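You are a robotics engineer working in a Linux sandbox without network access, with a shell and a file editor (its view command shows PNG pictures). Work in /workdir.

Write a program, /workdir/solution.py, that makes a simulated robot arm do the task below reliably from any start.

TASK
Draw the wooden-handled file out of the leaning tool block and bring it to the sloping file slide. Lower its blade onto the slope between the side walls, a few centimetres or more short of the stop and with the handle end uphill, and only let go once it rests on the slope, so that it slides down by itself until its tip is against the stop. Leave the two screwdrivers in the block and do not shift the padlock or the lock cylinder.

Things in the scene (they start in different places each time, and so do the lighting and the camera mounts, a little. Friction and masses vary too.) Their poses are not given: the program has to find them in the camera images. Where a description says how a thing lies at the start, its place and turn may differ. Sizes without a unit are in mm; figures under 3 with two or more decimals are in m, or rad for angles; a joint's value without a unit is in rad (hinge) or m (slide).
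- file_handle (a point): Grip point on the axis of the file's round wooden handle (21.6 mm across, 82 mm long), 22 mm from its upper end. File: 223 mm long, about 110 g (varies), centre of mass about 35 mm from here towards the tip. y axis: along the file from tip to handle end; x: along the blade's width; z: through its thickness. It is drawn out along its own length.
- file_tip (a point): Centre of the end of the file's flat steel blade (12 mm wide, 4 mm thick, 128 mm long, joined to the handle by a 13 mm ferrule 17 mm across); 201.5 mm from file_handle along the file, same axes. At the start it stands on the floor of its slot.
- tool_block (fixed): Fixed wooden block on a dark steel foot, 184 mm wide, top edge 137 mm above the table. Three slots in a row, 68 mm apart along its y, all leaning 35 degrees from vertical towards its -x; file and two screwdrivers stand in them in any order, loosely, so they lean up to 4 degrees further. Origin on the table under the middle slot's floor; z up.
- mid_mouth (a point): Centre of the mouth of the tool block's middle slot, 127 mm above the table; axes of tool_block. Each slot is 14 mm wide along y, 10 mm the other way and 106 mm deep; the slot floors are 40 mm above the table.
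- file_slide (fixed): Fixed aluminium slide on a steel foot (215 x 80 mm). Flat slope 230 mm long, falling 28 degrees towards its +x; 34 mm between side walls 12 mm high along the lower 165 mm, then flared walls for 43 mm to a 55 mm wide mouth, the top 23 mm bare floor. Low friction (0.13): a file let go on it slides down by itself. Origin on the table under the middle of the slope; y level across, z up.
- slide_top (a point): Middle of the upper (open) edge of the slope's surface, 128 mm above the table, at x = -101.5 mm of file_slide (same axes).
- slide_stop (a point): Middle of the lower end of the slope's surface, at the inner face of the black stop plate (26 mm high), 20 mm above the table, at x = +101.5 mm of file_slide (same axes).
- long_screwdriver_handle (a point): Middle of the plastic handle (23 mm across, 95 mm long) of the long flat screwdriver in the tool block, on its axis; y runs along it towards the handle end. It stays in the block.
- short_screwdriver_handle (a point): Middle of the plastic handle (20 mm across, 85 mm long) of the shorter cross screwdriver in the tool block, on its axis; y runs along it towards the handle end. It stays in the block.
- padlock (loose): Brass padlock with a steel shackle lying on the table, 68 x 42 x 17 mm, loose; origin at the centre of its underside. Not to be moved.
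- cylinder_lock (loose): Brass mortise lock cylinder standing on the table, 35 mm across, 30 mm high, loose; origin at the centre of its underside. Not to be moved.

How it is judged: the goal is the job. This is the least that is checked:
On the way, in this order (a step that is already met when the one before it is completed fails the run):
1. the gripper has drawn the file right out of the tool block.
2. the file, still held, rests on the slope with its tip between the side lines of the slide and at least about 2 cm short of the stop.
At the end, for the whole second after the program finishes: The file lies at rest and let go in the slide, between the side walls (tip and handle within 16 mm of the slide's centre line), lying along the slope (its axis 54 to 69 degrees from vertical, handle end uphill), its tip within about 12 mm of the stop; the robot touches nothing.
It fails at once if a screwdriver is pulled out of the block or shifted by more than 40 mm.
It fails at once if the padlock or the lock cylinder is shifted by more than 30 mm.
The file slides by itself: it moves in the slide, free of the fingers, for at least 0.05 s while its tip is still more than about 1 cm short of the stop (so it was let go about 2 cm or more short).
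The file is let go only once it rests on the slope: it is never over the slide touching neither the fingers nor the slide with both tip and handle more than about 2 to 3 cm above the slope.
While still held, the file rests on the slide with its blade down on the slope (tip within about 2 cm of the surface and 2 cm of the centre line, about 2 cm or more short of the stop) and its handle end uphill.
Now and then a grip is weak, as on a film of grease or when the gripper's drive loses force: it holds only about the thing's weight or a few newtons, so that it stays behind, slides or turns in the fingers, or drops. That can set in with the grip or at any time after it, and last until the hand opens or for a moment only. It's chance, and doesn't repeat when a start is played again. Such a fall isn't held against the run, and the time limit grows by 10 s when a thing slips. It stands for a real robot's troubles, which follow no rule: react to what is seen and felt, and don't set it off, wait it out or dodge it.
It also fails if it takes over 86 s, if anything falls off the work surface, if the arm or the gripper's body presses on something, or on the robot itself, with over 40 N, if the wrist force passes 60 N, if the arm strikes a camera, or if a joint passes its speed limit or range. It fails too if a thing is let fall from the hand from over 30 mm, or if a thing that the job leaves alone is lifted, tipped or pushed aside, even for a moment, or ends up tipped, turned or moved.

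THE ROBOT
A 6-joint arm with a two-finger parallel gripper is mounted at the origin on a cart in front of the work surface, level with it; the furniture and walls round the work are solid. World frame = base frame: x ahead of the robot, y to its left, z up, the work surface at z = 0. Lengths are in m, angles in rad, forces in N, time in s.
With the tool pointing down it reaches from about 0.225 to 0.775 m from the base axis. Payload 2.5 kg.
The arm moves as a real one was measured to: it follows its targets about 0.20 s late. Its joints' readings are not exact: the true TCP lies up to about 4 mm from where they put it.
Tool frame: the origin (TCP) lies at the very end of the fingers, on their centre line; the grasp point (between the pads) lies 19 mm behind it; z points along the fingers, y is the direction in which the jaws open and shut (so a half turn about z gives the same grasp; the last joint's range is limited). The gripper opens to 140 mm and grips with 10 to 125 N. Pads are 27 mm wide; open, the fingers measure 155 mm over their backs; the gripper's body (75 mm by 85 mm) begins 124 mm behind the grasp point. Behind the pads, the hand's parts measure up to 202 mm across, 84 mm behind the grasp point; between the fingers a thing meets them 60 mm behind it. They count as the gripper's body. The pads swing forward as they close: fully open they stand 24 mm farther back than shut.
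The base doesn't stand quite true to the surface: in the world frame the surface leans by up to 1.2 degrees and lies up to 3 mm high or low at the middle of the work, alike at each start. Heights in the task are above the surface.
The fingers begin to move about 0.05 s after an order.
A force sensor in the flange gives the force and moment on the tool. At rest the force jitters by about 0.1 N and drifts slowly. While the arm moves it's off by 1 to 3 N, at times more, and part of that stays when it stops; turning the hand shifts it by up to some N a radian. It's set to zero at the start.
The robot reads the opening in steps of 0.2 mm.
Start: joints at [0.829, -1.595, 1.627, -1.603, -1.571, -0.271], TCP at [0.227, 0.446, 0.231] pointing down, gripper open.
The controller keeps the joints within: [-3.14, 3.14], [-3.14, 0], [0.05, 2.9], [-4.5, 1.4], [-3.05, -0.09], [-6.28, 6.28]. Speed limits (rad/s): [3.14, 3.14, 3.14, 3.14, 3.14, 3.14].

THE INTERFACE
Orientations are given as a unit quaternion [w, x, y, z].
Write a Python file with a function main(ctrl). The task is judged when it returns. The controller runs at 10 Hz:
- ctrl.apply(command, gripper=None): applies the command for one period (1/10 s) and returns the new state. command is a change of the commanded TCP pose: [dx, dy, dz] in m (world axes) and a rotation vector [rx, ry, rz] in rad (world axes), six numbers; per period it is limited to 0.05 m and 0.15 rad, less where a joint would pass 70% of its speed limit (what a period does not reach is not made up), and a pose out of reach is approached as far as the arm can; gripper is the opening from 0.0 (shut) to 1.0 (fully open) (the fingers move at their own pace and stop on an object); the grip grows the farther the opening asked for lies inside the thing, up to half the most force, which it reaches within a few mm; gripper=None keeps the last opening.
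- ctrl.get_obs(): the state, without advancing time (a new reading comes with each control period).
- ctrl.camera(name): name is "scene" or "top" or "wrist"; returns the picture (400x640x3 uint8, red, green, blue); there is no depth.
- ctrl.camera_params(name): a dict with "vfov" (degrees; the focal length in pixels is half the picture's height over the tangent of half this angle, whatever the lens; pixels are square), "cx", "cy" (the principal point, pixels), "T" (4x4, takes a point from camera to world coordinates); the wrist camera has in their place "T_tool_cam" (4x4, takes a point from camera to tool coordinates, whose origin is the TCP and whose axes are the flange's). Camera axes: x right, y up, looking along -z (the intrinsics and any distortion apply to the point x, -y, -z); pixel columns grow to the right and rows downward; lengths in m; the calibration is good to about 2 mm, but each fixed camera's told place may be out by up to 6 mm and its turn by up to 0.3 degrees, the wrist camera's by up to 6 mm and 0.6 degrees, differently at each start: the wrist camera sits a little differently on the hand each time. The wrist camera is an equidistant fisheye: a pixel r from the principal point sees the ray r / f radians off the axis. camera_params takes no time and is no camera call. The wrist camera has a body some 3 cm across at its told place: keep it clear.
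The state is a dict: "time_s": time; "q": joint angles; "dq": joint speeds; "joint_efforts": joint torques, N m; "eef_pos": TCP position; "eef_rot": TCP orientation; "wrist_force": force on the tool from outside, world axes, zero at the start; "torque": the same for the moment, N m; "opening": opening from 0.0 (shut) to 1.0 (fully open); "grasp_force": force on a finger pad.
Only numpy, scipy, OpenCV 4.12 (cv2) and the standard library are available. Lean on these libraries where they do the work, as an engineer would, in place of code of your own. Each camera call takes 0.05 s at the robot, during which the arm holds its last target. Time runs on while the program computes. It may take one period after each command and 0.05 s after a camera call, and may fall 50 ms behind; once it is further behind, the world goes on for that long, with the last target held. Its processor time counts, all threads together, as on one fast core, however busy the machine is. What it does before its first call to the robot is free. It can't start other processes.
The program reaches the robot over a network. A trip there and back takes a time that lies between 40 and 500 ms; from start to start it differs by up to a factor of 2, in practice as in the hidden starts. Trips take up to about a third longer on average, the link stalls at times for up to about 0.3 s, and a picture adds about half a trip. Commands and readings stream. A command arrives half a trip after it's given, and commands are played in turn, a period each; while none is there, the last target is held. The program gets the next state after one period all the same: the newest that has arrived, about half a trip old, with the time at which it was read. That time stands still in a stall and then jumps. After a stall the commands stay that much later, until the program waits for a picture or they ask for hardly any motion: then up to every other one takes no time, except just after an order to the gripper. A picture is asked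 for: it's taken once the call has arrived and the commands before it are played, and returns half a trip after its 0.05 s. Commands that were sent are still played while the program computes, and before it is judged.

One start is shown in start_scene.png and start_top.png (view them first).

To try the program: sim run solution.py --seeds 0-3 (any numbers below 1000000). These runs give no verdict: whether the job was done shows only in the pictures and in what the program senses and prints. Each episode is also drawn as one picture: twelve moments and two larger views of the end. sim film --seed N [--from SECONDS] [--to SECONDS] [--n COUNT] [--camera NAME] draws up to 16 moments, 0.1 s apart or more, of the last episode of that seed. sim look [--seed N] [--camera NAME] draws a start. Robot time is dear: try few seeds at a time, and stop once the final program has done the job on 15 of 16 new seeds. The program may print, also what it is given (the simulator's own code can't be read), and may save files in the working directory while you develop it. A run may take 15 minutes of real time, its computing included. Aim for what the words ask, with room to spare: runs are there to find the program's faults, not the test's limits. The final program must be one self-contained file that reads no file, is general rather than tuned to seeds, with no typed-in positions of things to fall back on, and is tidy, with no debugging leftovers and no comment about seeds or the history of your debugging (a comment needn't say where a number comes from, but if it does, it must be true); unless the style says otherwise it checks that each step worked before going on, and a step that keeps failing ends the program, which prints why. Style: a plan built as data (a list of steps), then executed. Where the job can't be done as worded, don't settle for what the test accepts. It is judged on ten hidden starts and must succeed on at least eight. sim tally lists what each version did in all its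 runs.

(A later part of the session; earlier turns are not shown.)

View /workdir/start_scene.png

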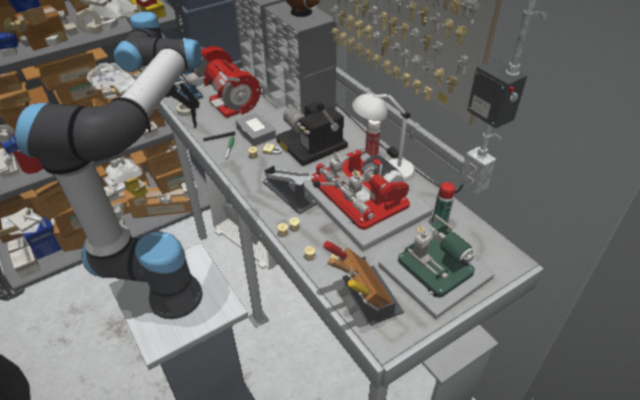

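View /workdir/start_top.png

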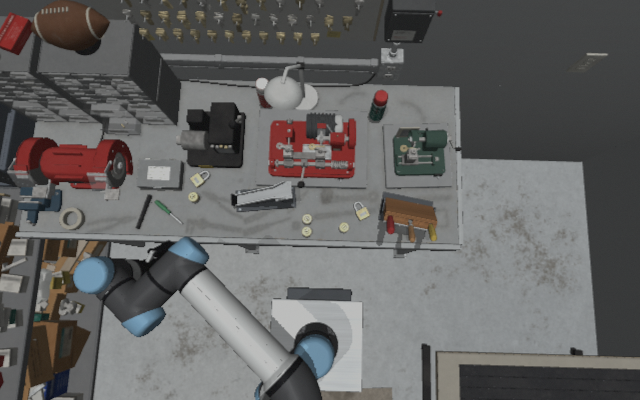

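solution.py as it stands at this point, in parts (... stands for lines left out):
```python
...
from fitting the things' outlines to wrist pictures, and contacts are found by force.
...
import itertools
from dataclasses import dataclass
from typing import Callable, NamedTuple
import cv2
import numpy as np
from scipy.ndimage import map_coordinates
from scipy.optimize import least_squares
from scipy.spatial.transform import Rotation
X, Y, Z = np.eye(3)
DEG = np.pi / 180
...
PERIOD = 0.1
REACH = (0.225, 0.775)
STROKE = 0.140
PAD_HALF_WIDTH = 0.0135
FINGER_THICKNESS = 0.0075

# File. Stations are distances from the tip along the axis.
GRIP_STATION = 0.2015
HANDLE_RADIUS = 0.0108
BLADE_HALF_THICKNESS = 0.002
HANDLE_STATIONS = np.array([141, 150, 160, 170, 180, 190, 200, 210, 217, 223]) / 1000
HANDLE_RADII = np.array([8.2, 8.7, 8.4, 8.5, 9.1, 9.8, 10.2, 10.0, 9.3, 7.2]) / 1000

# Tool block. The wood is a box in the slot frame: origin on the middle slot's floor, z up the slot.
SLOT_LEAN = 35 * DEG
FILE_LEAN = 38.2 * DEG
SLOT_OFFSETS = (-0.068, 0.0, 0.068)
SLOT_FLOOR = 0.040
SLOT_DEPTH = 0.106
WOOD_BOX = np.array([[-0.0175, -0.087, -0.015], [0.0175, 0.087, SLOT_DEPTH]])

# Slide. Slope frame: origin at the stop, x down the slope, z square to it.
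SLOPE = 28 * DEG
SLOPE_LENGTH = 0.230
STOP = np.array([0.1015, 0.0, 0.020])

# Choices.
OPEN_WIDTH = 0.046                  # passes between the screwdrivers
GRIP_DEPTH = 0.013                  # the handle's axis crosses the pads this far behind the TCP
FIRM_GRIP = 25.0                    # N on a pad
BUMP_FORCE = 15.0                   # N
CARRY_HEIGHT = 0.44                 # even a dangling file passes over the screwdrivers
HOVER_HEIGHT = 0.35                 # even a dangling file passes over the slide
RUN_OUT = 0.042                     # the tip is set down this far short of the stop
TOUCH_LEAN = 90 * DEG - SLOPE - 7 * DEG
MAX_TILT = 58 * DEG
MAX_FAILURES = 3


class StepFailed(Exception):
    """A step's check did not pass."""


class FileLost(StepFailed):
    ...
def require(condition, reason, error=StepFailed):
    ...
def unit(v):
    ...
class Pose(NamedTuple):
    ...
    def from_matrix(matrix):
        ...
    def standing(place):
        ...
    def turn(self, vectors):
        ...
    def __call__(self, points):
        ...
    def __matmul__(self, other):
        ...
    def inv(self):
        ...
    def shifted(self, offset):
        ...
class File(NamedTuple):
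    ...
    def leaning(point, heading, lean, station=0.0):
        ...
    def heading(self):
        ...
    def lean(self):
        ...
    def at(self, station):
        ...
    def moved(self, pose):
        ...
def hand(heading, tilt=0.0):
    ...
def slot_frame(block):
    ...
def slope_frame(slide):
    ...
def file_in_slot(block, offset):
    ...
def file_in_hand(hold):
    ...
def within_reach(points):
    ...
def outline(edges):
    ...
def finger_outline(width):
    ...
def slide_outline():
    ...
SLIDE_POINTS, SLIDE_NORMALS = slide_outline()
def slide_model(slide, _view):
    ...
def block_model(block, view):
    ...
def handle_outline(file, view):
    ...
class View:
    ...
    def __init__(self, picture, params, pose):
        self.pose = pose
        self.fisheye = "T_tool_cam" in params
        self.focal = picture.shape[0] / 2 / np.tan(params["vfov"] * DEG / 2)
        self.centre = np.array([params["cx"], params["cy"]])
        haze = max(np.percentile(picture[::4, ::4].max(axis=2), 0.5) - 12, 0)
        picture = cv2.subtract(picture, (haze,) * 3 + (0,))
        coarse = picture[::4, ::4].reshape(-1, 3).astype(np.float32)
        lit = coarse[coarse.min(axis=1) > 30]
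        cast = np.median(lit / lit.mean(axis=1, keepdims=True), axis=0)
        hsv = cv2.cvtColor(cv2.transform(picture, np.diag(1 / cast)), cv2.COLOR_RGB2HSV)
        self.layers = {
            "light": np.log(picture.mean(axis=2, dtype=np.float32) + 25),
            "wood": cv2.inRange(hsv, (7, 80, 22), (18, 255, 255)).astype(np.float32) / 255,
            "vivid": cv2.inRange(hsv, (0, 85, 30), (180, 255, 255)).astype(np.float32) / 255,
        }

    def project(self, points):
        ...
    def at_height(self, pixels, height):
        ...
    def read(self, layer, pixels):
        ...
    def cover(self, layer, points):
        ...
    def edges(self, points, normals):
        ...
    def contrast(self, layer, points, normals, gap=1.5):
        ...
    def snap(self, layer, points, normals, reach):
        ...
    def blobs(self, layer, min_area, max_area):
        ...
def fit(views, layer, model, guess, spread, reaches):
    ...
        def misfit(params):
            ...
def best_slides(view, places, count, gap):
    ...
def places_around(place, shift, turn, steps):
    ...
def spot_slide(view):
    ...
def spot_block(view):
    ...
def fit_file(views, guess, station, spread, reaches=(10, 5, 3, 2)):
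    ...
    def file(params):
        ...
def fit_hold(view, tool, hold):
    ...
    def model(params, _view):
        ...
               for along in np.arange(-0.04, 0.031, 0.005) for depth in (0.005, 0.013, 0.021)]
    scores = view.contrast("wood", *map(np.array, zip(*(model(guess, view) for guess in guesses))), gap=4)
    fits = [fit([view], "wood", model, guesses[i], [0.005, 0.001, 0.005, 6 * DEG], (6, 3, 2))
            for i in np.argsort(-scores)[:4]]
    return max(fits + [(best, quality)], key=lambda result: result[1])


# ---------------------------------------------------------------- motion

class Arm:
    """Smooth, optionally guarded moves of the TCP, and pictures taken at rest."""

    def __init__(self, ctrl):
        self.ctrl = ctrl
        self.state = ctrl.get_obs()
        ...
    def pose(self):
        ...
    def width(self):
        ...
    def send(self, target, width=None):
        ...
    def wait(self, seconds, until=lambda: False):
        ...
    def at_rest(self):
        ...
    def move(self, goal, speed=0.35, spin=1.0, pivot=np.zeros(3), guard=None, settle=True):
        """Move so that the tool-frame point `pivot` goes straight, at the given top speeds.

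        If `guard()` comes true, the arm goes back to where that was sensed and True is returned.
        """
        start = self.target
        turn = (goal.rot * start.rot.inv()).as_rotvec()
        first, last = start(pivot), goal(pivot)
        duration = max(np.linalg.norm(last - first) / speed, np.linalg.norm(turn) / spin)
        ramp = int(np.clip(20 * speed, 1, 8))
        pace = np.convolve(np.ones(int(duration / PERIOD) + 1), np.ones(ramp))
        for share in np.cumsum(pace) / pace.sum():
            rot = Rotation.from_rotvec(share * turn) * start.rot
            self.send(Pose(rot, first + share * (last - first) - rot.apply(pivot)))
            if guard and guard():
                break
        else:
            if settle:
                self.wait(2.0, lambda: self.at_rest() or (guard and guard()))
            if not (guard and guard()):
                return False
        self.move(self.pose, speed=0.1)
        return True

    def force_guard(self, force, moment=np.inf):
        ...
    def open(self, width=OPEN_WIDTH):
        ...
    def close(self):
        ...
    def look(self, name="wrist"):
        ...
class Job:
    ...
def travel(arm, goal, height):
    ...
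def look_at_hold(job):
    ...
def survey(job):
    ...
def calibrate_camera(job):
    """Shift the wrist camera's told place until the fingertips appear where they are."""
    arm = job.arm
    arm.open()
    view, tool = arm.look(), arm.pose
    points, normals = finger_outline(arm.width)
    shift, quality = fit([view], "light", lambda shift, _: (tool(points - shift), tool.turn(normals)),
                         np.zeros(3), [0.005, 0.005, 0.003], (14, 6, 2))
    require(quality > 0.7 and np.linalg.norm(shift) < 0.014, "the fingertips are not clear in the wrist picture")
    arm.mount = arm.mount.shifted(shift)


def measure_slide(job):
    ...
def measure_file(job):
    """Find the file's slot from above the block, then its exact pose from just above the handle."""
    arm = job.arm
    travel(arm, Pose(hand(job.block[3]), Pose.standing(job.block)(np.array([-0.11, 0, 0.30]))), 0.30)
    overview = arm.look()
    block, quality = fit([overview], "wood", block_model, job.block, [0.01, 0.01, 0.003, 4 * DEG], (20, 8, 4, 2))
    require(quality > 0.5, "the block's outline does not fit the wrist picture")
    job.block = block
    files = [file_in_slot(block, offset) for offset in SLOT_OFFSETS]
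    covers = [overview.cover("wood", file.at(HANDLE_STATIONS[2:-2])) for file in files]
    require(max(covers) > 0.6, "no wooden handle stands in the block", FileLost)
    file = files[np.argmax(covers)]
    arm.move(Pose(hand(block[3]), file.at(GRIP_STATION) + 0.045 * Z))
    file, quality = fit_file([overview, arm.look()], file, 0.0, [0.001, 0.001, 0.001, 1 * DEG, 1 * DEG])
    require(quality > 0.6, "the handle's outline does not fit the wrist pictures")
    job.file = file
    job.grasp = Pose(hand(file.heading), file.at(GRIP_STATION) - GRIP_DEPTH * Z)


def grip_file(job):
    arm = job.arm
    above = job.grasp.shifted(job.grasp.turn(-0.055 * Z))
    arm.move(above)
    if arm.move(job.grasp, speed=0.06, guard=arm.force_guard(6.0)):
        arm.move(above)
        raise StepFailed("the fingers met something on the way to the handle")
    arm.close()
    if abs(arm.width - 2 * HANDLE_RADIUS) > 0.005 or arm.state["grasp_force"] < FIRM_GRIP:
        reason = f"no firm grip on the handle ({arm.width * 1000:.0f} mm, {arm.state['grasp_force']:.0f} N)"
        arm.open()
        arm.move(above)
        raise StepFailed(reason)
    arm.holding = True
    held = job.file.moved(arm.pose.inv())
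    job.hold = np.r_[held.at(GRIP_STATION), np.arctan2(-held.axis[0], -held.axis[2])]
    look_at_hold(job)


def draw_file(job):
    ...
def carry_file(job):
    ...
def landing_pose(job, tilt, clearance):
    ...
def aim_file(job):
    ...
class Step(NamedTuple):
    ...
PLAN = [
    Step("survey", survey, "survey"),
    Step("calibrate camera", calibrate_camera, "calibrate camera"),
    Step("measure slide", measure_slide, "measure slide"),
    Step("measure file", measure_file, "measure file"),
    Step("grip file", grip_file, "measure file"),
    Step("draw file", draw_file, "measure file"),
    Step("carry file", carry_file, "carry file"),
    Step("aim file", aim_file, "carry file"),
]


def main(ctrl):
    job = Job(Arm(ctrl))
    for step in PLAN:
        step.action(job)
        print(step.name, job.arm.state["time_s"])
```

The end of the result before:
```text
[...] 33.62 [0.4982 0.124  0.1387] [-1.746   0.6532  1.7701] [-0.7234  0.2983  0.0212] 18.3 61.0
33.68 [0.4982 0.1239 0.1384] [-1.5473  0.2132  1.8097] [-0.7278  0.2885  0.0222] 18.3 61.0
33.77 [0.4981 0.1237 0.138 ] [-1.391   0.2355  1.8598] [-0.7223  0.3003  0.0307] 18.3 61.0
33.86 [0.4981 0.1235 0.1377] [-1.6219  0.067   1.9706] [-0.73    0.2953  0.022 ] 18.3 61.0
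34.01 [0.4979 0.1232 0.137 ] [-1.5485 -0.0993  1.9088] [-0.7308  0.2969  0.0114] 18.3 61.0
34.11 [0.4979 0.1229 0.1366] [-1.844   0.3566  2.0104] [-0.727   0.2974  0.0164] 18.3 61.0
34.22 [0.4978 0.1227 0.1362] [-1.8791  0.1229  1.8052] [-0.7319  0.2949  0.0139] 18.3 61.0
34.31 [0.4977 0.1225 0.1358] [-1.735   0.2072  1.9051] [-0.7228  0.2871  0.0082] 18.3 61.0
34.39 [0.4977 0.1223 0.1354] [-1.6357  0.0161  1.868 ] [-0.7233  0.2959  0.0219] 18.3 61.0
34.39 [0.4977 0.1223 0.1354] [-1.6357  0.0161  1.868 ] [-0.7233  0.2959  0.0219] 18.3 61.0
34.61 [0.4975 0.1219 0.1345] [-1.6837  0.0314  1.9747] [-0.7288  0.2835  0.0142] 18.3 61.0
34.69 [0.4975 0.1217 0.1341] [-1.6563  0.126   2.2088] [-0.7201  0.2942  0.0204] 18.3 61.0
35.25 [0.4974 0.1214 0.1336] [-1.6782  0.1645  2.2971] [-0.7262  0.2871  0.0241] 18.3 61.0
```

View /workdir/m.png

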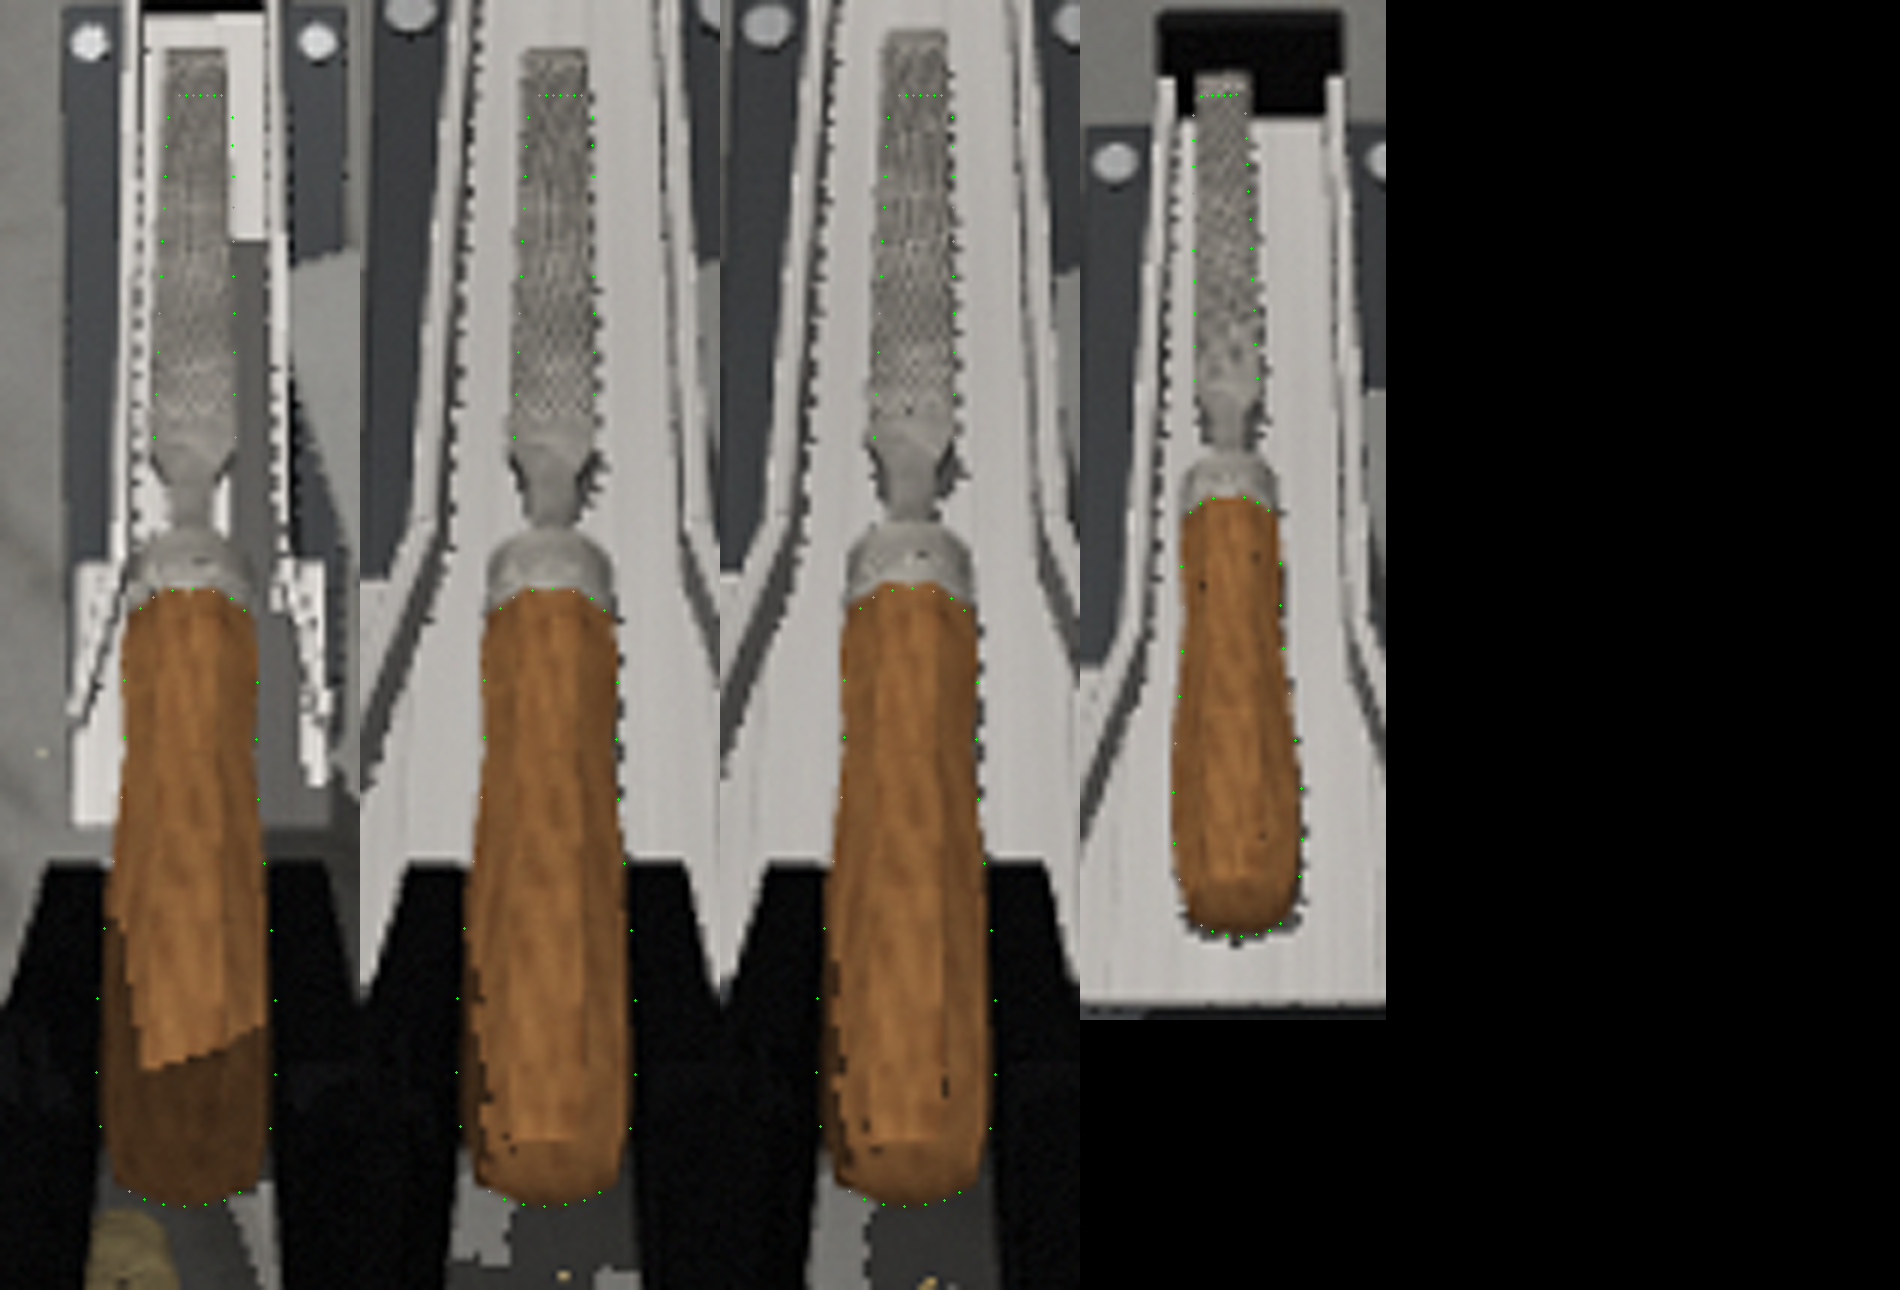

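```bash
cd /workdir; cat > t7.py <<'E'
exec(open('t6.py').read().split("out=[]")[0])
slide=np.array([0.5272,0.2165,-0.0055,1.265]);sl=slope_frame(slide)
Vs={k:V(k) for k in (4,5,7,8,10,12)};t6=V(6)[1]
def files(x,k):
    if k==12: return File.leaning([0,x[4],.0108+x[6]],x[5],90*DEG).moved(sl)
    if k<6: return File.leaning(x[7:10],x[10],x[3]+x[11],GRIP_STATION)
    return file_in_hand(x[:4]).moved(Vs[k][1])
def model(x,k):
    S.HANDLE_STATIONS[[0,-1]]=x[12:14];S.HANDLE_RADII[:]=x[14:24]
    return handle_outline(files(x,k),Vs[k][0])
g=t6(np.array([0,0,-.011]))
x0=np.r_[-.0006,.0002,-.0103,.68,.007,.03,0,g,-.6955,0,.141,.223,HANDLE_RADII.copy()]
sig=np.r_[.002,.001,.002,.05,.003,.03,.001,.001,.001,.001,.02,.003,.003,.003,[.0007]*10];x=x0.copy()
def tip(x,k):
    P,N=blade(files(x,k),None);return P[:7],N[:7]*(-1 if k==12 else 1)
for r in (6,4,2,2):
    M=[(k,model,Vs[k][0].snap('wood',*model(x,k),r)) for k in Vs]+[(k,tip,Vs[k][0].snap('light',*tip(x,k),r)) for k in (8,10,12)]
    res=lambda x:np.concatenate([((Vs[k][0].project(m(x,k)[0])-a)*n).sum(1)[ok]*2 for k,m,(a,n,ok) in M]+[(x-x0)/sig])
    x=least_squares(res,x,x_scale=sig,loss='cauchy').x
print(x[:4],x[4:7],x[7:10]-g,x[10:14],x[14:]*1000,np.median(abs(res(x))))
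model(x,4)
for k in (7,8,10):
  for a in (.6,.76): print(fit_hold(Vs[k][0],Vs[k][1],np.array([0,0,-.013,a])))
E
python3 t7.py
```

```text
[-0.002   0.0002 -0.0127  0.6848] [ 0.0069  0.0329 -0.    ] [-0.0013  0.0013  0.003 ] [-0.7007 -0.0003  0.1412  0.2208] [7.9336 8.7933 7.9193 8.4393 9.5369 9.8401 9.5914 9.851  8.584  5.9757] 0.35364797095306827
(array([-0.0017,  0.0002, -0.0134,  0.6793]), np.float64(1.0))
(array([-0.0019,  0.0002, -0.0129,  0.6855]), np.float64(1.0))
(array([-0.0016,  0.0001, -0.0133,  0.6801]), np.float64(1.0))
(array([-0.0019,  0.0001, -0.0128,  0.684 ]), np.float64(1.0))
(array([-0.0016,  0.0002, -0.0135,  0.6745]), np.float64(1.0))
(array([-0.0019,  0.0002, -0.0128,  0.6844]), np.float64(1.0))
```

```bash
cd /workdir; python3 - <<'E'
s=open('solution.py').read()
def rep(a,b):
    global s
    assert s.count(a)==1,a
    s=s.replace(a,b)
rep("210, 217, 223]) / 1000","210, 217, 221]) / 1000")
rep("[8.2, 8.7, 8.4, 8.5, 9.1, 9.8, 10.2, 10.0, 9.3, 7.2]","[8.0, 8.7, 8.1, 8.5, 9.4, 9.8, 9.9, 9.8, 8.6, 6.0]")
rep("FILE_LEAN = 38.2 * DEG","FILE_LEAN = 39 * DEG")
rep("""TOUCH_LEAN = 90 * DEG - SLOPE - 7 * DEG
MAX_TILT = 58 * DEG
""","""TOUCH_LEAN = 53 * DEG               # steeper than the slope, so that the tip touches first
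FLAT_LEAN = 90 * DEG - SLOPE
MAX_TILT = 66 * DEG
""")
rep("""OPEN_WIDTH = 0.046                  # passes between the screwdrivers
""","""OPEN_WIDTH = 0.046                  # passes between the screwdrivers
NARROW_WIDTH = 0.031                # just clears the handle
""")
rep("""            "vivid": cv2""","""            "brass": cv2.inRange(hsv, (19, 45, 50), (40, 255, 255)).astype(np.float32) / 255,
            "vivid": cv2""")
rep("""            if not (guard and guard()):
                return False
""","""            if not (guard and guard()):
                if settle and np.linalg.norm(self.pose.pos - goal.pos) > 0.008:
                    self.target = self.pose
                    raise StepFailed("the arm does not get where it was sent")
                return False
""")
rep("""# ---------------------------------------------------------------- motion
""",'''def spot_handles(view, block):
    """Pixels of the handle-sized wooden patches in reach, leaving out the block itself."""
    corners = slot_frame(block)(np.array(list(itertools.product(*(WOOD_BOX + [[-0.006], [0.006]]).T))))
    cv2.fillConvexPoly(view.layers["wood"], cv2.convexHull(view.project(corners).astype(np.int32)), 0)
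    handles = []
    for blob in view.blobs("wood", 120, 2500):
        patch = view.at_height(blob, HANDLE_RADIUS)
        width, length = np.sqrt(12 * np.linalg.eigvalsh(np.cov(patch[:, :2].T)))
        if within_reach(patch.mean(axis=0)) and 0.010 < width < 0.040 and 0.045 < length < 0.130:
            handles.append(blob)
    return handles


def fit_loose_file(views, blob):
    """The pose of a file lying anywhere, from two views and its handle's pixels in the first."""
    middle = HANDLE_STATIONS[[0, -1]].mean()
    guesses = []
    for height in np.arange(0.01, 0.22, 0.01):
        patch = views[0].at_height(blob, height)
        length = np.linalg.eigh(np.cov(patch[:, :2].T))[1][:, 1]
        guesses += [File.leaning(patch.mean(axis=0), np.arctan2(length[1], length[0]), lean, middle)
                    for lean in np.arange(45, 136, 15) * DEG]
    guess = max(guesses, key=lambda file: sum(v.contrast("wood", *handle_outline(file, v), gap=3) for v in views))
    return fit_either_way(views, guess)


def fit_either_way(views, guess):
    """Refine a lying file's pose, letting the handle's taper decide at which end the blade is."""
    middle = HANDLE_STATIONS[[0, -1]].mean()
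    fits = [fit_file(views, file, middle, [0.008, 0.008, 0.008, 10 * DEG, 10 * DEG])
            for file in (guess, File(guess.at(2 * middle), -guess.axis))]
    return max(fits, key=lambda found: sum(v.contrast("wood", *handle_outline(found[0], v), gap=0.5) for v in views))


# ---------------------------------------------------------------- motion
''')
s=s[:s.index("def grip_file(job):")]+'''def take_handle(job, approach):
    """Make the approach that is given, close the fingers, and check the grip."""
    arm = job.arm
    above = job.grasp.shifted(job.grasp.turn(-0.045 * Z))
    try:
        require(approach(), "the fingers met something on the way to the handle")
        arm.close()
        require(0.015 < arm.width < 0.025 and arm.state["grasp_force"] > FIRM_GRIP,
                f"no firm grip on the handle ({arm.width * 1000:.0f} mm, {arm.state['grasp_force']:.0f} N)")
        arm.holding = True
        held = job.file.moved(arm.pose.inv())
        job.hold = np.r_[held.at(GRIP_STATION), np.arctan2(-held.axis[0], -held.axis[2])]
        look_at_hold(job)
    except StepFailed:
        arm.open(NARROW_WIDTH)
        arm.move(above, speed=0.1)
        raise


def grip_file(job):
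    arm = job.arm
    take_handle(job, lambda: not arm.move(job.grasp, speed=0.05, guard=arm.force_guard(6.0)))


def draw_file(job):
    """Pull along the file, checking the grip while the slot would still take the file back."""
    arm = job.arm
    way = File.leaning(np.zeros(3), job.file.heading, (SLOT_LEAN + FILE_LEAN) / 2).axis
    guard = arm.force_guard(2 * BUMP_FORCE)
    jammed = arm.move(job.grasp.shifted(0.075 * way), speed=0.07, guard=guard)
    if not jammed and look_at_hold(job) < 0.008 and arm.state["grasp_force"] > FIRM_GRIP:
        jammed = arm.move(job.grasp.shifted((SLOT_DEPTH + 0.025) * way), speed=0.08, guard=guard, settle=False)
        if not jammed:
            return
    drawn = (arm.target(file_in_hand(job.hold).tip) - job.file.tip) @ way
    arm.move(arm.target.shifted(-max(drawn - 0.005, 0) * way), speed=0.05, guard=arm.force_guard(6.0))
    arm.open()
    raise StepFailed("the file jams in its slot" if jammed else "the grip on the file is weak")


def carry_file(job):
    arm = job.arm
    over_slide = Pose.standing(job.slide)(np.array([-0.06, 0, HOVER_HEIGHT]))
    arm.move(arm.target.shifted((CARRY_HEIGHT - arm.target.pos[2]) * Z), speed=0.2, settle=False)
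    arm.move(Pose(hand(job.slide[3]), over_slide), speed=0.25, spin=0.8)
    look_at_hold(job)


def steer_tip(job, lean, clearance, **pace):
    """Bring the tip to `clearance` above its landing spot while turning the file about it to `lean`."""
    tip = file_in_hand(job.hold).tip
    spot = slope_frame(job.slide)(np.array([-RUN_OUT, 0, BLADE_HALF_THICKNESS + clearance]))
    rot = hand(job.slide[3], min(lean - job.hold[3], MAX_TILT))
    return job.arm.move(Pose(rot, spot - rot.apply(tip)), pivot=tip, **pace)


def file_on_slope(job):
    """The held file in the slope's frame."""
    return file_in_hand(job.hold).moved(slope_frame(job.slide).inv() @ job.arm.pose)


def aim_tip(job):
    """Go down with the hand upright and only then tilt, so that a file that dangles is laid out too."""
    arm = job.arm
    for lean, clearance in ((job.hold[3], 0.020), (TOUCH_LEAN, 0.007)):
        bumped = steer_tip(job, min(lean, TOUCH_LEAN), clearance, speed=0.15, spin=0.35,
                           guard=arm.force_guard(BUMP_FORCE))
        require(not bumped, "something is in the way above the slide")
        look_at_hold(job)
    tip = file_on_slope(job).tip
    require(tip[0] < -0.028 and abs(tip[1]) < 0.008, "the tip is not over its landing spot")


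def lay_file(job):
    """Lower the file until its tip touches, then turn it about the tip until the handle is down too."""
    arm = job.arm
    slope = slope_frame(job.slide)
    depth = file_on_slope(job).tip[2] + 0.008
    tip_felt = arm.move(arm.target.shifted(slope.turn(-depth * Z)), speed=0.006, guard=arm.force_guard(3.0, 0.25))
    lying = file_on_slope(job)
    contact = slope(np.r_[lying.tip[:2], BLADE_HALF_THICKNESS])
    steepness = np.arcsin((lying.at(GRIP_STATION)[2] - BLADE_HALF_THICKNESS) / GRIP_STATION)
    turn = Rotation.from_rotvec(slope.turn(-max(steepness - 1.5 * DEG, 0) * Y))
    goal = Pose(turn * arm.target.rot, contact + turn.apply(arm.target.pos - contact))
    handle_felt = arm.move(goal, speed=0.01, spin=0.04, pivot=arm.target.inv()(contact), guard=arm.force_guard(4.0))
    gave_way = look_at_hold(job) > 0.004
    tip = file_on_slope(job).tip
    require(tip_felt or handle_felt or gave_way, "the file has not met the slope")
    require(tip[0] < -0.025 and abs(tip[1]) < 0.012 and tip[2] < 0.012, "the blade is not down between the walls")


def let_go(job):
    arm = job.arm
    arm.open(NARROW_WIDTH)
    arm.wait(0.4)
    arm.move(arm.target.shifted(0.06 * Z), speed=0.12)


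def check_result(job):
    slope = slope_frame(job.slide)

    def model(params, view):
        lying = File.leaning([params[0], params[1], HANDLE_RADIUS], params[2], 90 * DEG)
        return handle_outline(lying.moved(slope), view)

    (along, across, _), quality = fit([job.arm.look()], "wood", model, np.zeros(3), [0.01, 0.008, 3 * DEG], (14, 6, 3))
    require(quality > 0.5 and along > -0.009 and abs(across) < 0.016, "the file has not run to the stop")


def find_dropped_file(job):
    """Look over the bench for the handle, and measure roughly how the file lies."""
    arm = job.arm
    arm.open(NARROW_WIDTH)
    for share in (0.65, 1.0, 0.15):
        area = job.block[:3] + share * (job.slide[:3] - job.block[:3])
        bearing = np.arctan2(area[1], area[0])
        lookout = Pose(hand(bearing, 10 * DEG), area - 0.12 * unit(area) + 0.30 * Z)
        travel(arm, lookout, 0.29)
        first = arm.look()
        for blob in spot_handles(first, job.block):
            towards = (first.at_height(blob.mean(axis=0), 0.05) - area) * [1, 1, 0]
            arm.move(lookout.shifted(0.5 * towards + 0.09 * unit(np.cross(Z, area)) * np.sign(towards[1])))
            job.file, quality = fit_loose_file([first, arm.look()], blob)
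            if quality > 0.6:
                slots = [file_in_slot(job.block, offset).at(GRIP_STATION) for offset in SLOT_OFFSETS]
                distance = np.linalg.norm(slots - job.file.at(GRIP_STATION), axis=1).min()
                require(distance > 0.03, "the file is back in the block")
                return
    raise StepFailed("the file is nowhere to be seen on the bench")


def measure_dropped_file(job):
    """Measure the lying file from close by and choose a place on the handle with room for the fingers."""
    arm = job.arm
    handle, views = job.file.at(GRIP_STATION), []
    over = Pose(hand(job.file.heading), np.r_[handle[:2], max(handle[2] + 0.09, 0.17)])
    for side in (0.045, -0.045):
        arm.move(over.shifted(over.turn(np.array([-0.04, side, 0]))))
        views.append(arm.look())
    file, quality = fit_either_way(views, job.file)
    require(quality > 0.6, "the handle's outline does not fit the wrist pictures")
    rot = hand(file.heading, max(file.lean - 90 * DEG, -30 * DEG))
    footprint = rot.apply(list(itertools.product((-0.016, 0, 0.016), (-0.026, -0.018, 0.018, 0.026), (0.005, -0.01))))
    in_slide = np.linalg.norm(file.tip - slope_frame(job.slide).pos) < 0.04
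    stations = [0.214] if in_slide else [GRIP_STATION, 0.19, 0.21, 0.18]
    clutter = [min(view.cover("brass", file.at(station) + footprint) for view in views) for station in stations]
    require(min(clutter) < 0.05, "a lock lies too close to the handle")
    job.file = file
    job.grasp = Pose(rot, file.at(stations[np.argmin(clutter)]) + rot.apply(0.0095 * Z))
    arm.move(Pose(rot, job.grasp.pos + rot.apply(-0.10 * Z)))


def pick_up_file(job):
    """Go down until the fingertips are about on whatever the handle lies on, and grip."""
    arm = job.arm

    def approach():
        for gap, speed in ((0.035, 0.08), (0.008, 0.025), (0.0, 0.008)):
            if arm.move(job.grasp.shifted(job.grasp.turn(-gap * Z)), speed, guard=arm.force_guard(4.0)):
                break
        return np.linalg.norm(arm.pose.pos - job.grasp.pos) < 0.005

    take_handle(job, approach)


# ---------------------------------------------------------------- plan

class Step(NamedTuple):
    """An action and the steps that follow: when it worked, when it failed, and when the file was lost."""
    name: str
    action: Callable[[Job], None]
    then: str
    retry: str
    lost: str = "find dropped file"


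PLAN = [
    Step("survey", survey, then="calibrate camera", retry="survey"),
    Step("calibrate camera", calibrate_camera, then="measure slide", retry="calibrate camera"),
    Step("measure slide", measure_slide, then="measure file", retry="measure slide"),
    Step("measure file", measure_file, then="grip file", retry="measure file"),
    Step("grip file", grip_file, then="draw file", retry="measure file", lost="measure file"),
    Step("draw file", draw_file, then="carry file", retry="measure file", lost="measure file"),
    Step("carry file", carry_file, then="aim tip", retry="carry file"),
    Step("aim tip", aim_tip, then="lay file", retry="carry file"),
    Step("lay file", lay_file, then="let go", retry="aim tip"),
    Step("let go", let_go, then="check result", retry="let go"),
    Step("check result", check_result, then="done", retry="find dropped file"),
    # Only after a drop.
    Step("find dropped file", find_dropped_file, then="measure dropped file", retry="measure file"),
    Step("measure dropped file", measure_dropped_file, then="pick up file", retry="find dropped file"),
    Step("pick up file", pick_up_file, then="carry file", retry="measure dropped file"),
]


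def main(ctrl):
    job = Job(Arm(ctrl))
    steps = {step.name: step for step in PLAN}
    failures = dict.fromkeys(steps, 0)
    name = PLAN[0].name
    while name != "done":
        step = steps[name]
        try:
            step.action(job)
            name = step.then
        except StepFailed as failure:
            print(f"{job.arm.state['time_s']:.1f} s: '{step.name}' failed: {failure}")
            failures[step.name] += 1
            if failures[step.name] >= MAX_FAILURES:
                print(f"Giving up: '{step.name}' keeps failing.")
                return
            name = step.lost if isinstance(failure, FileLost) else step.retry
    print(f"{job.arm.state['time_s']:.1f} s: the file lies against the stop.")
'''
rep("""    arm = job.arm
    travel(arm, Pose(hand(job.block[3])""","""    arm = job.arm
    arm.open()
    travel(arm, Pose(hand(job.block[3])""")
open('solution.py','w').write(s)
w=open('wrap.py').read()
w=w.replace("def main(ctrl):",'''_CUR=['',0]
def _w(st):
    def f(job):
        _CUR[:]=st.name,job.arm.state['time_s']
        try: st.action(job)
        finally:
            print('>',st.name,job.arm.state['time_s'],'N %.0f'%job.arm.state['grasp_force'],file_on_slope(job) if st.name in('aim tip','lay file') else '')
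    return st._replace(action=f)
PLAN=[_w(s) for s in PLAN]
_mv=Arm.move
def mv(self,*a,**k):
    r=_mv(self,*a,**k)
    if r: print('   guard hit',self.state['time_s'],self.pose.pos)
    return r
Arm.move=mv
def main(ctrl):''')
open('wrap.py','w').write(w)
E
cat solution.py wrap.py > dev.py; sim run dev.py --seeds 4,20,14
```

```text
seed 4: ran (38.48 s, 0.08 s of it while the program computed)
  peaks (forces smoothed over 0.04 s; joint_speed as a share of its limit): {'wrist_N': 11.21, 'joint_speed': 0.31}
  printed:
       fit [0] wood [ 0.4526 -0.3242 -0.      2.532 ] q 0.50 d [-0.0186  0.0135 -0.      0.0357]
       fit [0] wood [ 0.5175 -0.3706 -0.0001 -0.6447] q 0.88 d [ 0.0144 -0.0089 -0.0001  0.0006]
    > survey 0.4417 N 0 
       fit [1] light [ 0.0004  0.0002 -0.0039] q 1.00 d [ 0.0004  0.0002 -0.0039]
    > calibrate camera 1.1333 N 0 
       fit [2, 3] light [ 0.5363  0.1988 -0.0074  1.439 ] q 0.92 d [-0.0006 -0.0008 -0.0074 -0.0097]
    > measure slide 6.3167 N 0 
       fit [4] wood [ 0.5283 -0.3721 -0.0027 -0.6204] q 0.93 d [ 0.0108 -0.0015 -0.0026  0.0244]
       fit [4, 5] wood [ 0.5302 -0.3733  0.0447 -0.6257  0.6847] q 1.00 d [-0.0001  0.0002  0.0057 -0.0053  0.004 ]
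    > measure file 13.1583 N 0 
       fit [6] wood [-0.0003 -0.0001 -0.0131  0.6902] q 1.00 d [-0.0002  0.0001 -0.0003  0.0058]
    > grip file 15.9833 N 61 
       fit [7] wood [-0.0004 -0.0002 -0.0129  0.6937] q 1.00 d [-0.0001 -0.0001  0.0001  0.0036]
    > draw file 19.0167 N 61 
       fit [8] wood [-0.0001 -0.0002 -0.0126  0.687 ] q 1.00 d [ 0.0003 -0.      0.0003 -0.0067]
    > carry file 24.1417 N 61 
       fit [9] wood [-0.0001 -0.0001 -0.0123  0.683 ] q 1.00 d [ 0.0001  0.      0.0003 -0.004 ]
       fit [10] wood [-0.0005 -0.0002 -0.0128  0.6896] q 1.00 d [-0.0004 -0.     -0.0005  0.0065]
    > aim tip 28.4417 N 61 File(tip=array([-0.0424,  0.0001,  0.0103]), axis=array([-0.9887, -0.0001,  0.15  ]))
       guard hit 30.8417 [0.5241 0.1064 0.142 ]
       guard hit 34.1417 [0.5234 0.099  0.1297]
       fit [11] wood [-0.0001 -0.0002 -0.0127  0.6899] q 1.00 d [ 0.0004 -0.0001  0.0001  0.0004]
    > lay file 34.575 N 61 File(tip=array([-0.0417, -0.0002,  0.0035]), axis=array([-0.9977,  0.0004,  0.0683]))
    > let go 36.5833 N 0 
       fit [12] wood [ 0.0011 -0.0038 -0.0335] q 1.00 d [ 0.0011 -0.0038 -0.0335]
    > check result 37.0083 N 0 
    37.0 s: the file lies against the stop.
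    saved 3
seed 20: ran (40.92 s, 0.07 s of it while the program computed)
  peaks (forces smoothed over 0.04 s; joint_speed as a share of its limit): {'wrist_N': 14.08, 'joint_speed': 0.34}
  printed:
       fit [0] wood [ 0.4354 -0.3224 -0.0001  2.4024] q 0.52 d [-0.02    0.0134 -0.0001 -0.1585]
       fit [0] wood [ 0.4946 -0.376  -0.0001 -0.7468] q 0.83 d [ 0.0057 -0.0182 -0.0001 -0.166 ]
    > survey 0.475 N 0 
       fit [1] light [0.0023 0.0003 0.0027] q 1.00 d [0.0023 0.0003 0.0027]
    > calibrate camera 1.275 N 0 
       fit [2, 3] light [ 0.4401  0.226  -0.0067  1.4833] q 0.90 d [-0.0004 -0.0018 -0.0067 -0.0002]
    > measure slide 6.4417 N 0 
       fit [4] wood [ 0.4968 -0.3676 -0.0029 -0.737 ] q 0.91 d [ 0.0022  0.0084 -0.0027  0.0098]
       fit [4, 5] wood [ 0.5442 -0.3188  0.0443 -0.7401  0.6771] q 1.00 d [-0.0001  0.0002  0.0054 -0.0032 -0.0035]
    > measure file 13.8 N 0 
       fit [6] wood [ 0.0003 -0.     -0.0123  0.671 ] q 1.00 d [ 0.0003  0.      0.0006 -0.0059]
    > grip file 16.9333 N 61 
       fit [7] wood [ 0.0001  0.     -0.0121  0.6716] q 1.00 d [-0.0002  0.      0.0001  0.0006]
    > draw file 19.7833 N 61 
       fit [8] wood [-0.0004 -0.0001 -0.012   0.6828] q 1.00 d [-0.0005 -0.0001  0.0001  0.0112]
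    > carry file 25.4333 N 61 
       fit [9] wood [-0.0007 -0.     -0.0118  0.6934] q 1.00 d [-0.0003  0.0001  0.0002  0.0106]
       fit [10] wood [-0.0009 -0.     -0.0112  0.6941] q 1.00 d [-0.0002 -0.      0.0006  0.0007]
    > aim tip 30.0833 N 61 File(tip=array([-0.0417,  0.0001,  0.0085]), axis=array([-0.9878, -0.0002,  0.1559]))
       guard hit 32.4667 [0.4321 0.1345 0.145 ]
       guard hit 36.2 [0.4315 0.1258 0.131 ]
       fit [11] wood [-0.0009 -0.0001 -0.0109  0.6985] q 1.00 d [-0.     -0.0001  0.0003  0.0044]
    > lay file 36.6667 N 61 File(tip=array([-0.0411, -0.0001,  0.0037]), axis=array([-0.9981,  0.0002,  0.0613]))
    > let go 38.8917 N 0 
       fit [12] wood [ 0.0012 -0.006  -0.0542] q 1.00 d [ 0.0012 -0.006  -0.0542]
    > check result 39.4 N 0 
    39.4 s: the file lies against the stop.
    saved 4
seed 14: ran (53.78 s, 0.07 s of it while the program computed)
  peaks (forces smoothed over 0.04 s; joint_speed as a share of its limit): {'wrist_N': 14.25, 'joint_speed': 0.36}
  printed:
       fit [0] wood [ 0.4739 -0.3484 -0.      2.9606] q 0.24 d [-0.0021 -0.0133 -0.      0.2781]
       fit [0] wood [ 0.5222 -0.3683 -0.0001 -0.6035] q 0.90 d [ 0.0104 -0.0155 -0.0001 -0.1445]
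    > survey 0.5417 N 0 
       fit [1] light [ 0.0037 -0.0007  0.0006] q 0.94 d [ 0.0037 -0.0007  0.0006]
    > calibrate camera 1.4583 N 0 
       fit [2, 3] light [ 0.5497  0.2159 -0.0052  1.6958] q 0.83 d [ 0.0016  0.0025 -0.0052  0.0029]
    > measure slide 7.05 N 0 
       fit [4] wood [ 0.5247 -0.3748 -0.0012 -0.6027] q 0.91 d [ 0.0025 -0.0064 -0.0012  0.0009]
       fit [4, 5] wood [ 0.5652 -0.32    0.0462 -0.6089  0.6838] q 1.00 d [-0.0001  0.0001  0.0057 -0.0063  0.0031]
    > measure file 14.7833 N 0 
    > grip file 19.275 N 0 
    19.3 s: 'grip file' failed: no firm grip on the handle (21 mm, 12 N)
       fit [6] wood [ 0.525  -0.3749 -0.0008 -0.5996] q 0.91 d [ 0.0003 -0.0002  0.0005  0.003 ]
       fit [6, 7] wood [ 0.5655 -0.3199  0.0465 -0.6093  0.6855] q 1.00 d [ 0.      0.0003  0.0055 -0.0097  0.0049]
    > measure file 25.0833 N 0 
       fit [8] wood [-0.0003  0.0001 -0.0129  0.6837] q 1.00 d [-0.0003  0.0002 -0.     -0.0017]
    > grip file 28.3583 N 61 
       fit [9] wood [-0.0004  0.     -0.0127  0.6818] q 0.97 d [-0.0001 -0.      0.0002 -0.0019]
    > draw file 31.4667 N 61 
       fit [10] wood [-0.0001  0.0001 -0.0122  0.671 ] q 1.00 d [ 0.0004  0.0001  0.0005 -0.0108]
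    > carry file 37.2833 N 61 
       fit [11] wood [-0.      0.0001 -0.0123  0.6692] q 0.97 d [ 0.0001 -0.     -0.0001 -0.0018]
       fit [12] wood [-0.      0.0002 -0.0124  0.6693] q 0.97 d [ 0.      0.0001 -0.0001  0.0001]
    > aim tip 42.275 N 61 File(tip=array([-0.0421,  0.    ,  0.0089]), axis=array([-0.9877, -0.0001,  0.1564]))
       guard hit 45.4667 [0.5613 0.1221 0.1414]
       guard hit 48.5083 [0.5624 0.1162 0.1311]
       fit [13] wood [ 0.0002  0.0001 -0.0127  0.6804] q 1.00 d [ 0.0002 -0.     -0.0003  0.0111]
    > lay file 49.175 N 61 File(tip=array([-0.0411, -0.0003,  0.0014]), axis=array([-0.9971,  0.0003,  0.0761]))
    > let go 51.575 N 0 
       fit [14] wood [-0.0001 -0.0019 -0.019 ] q 1.00 d [-0.0001 -0.0019 -0.019 ]
    > check result 52.1583 N 0 
    52.2 s: the file lies against the stop.
    saved 5
seed 4 drawn, picture: /workdir/pics/film_6_4.png
seed 14 drawn, picture: /workdir/pics/film_6_14.png
seed 20 drawn, picture: /workdir/pics/film_6_20.png
3 run
```

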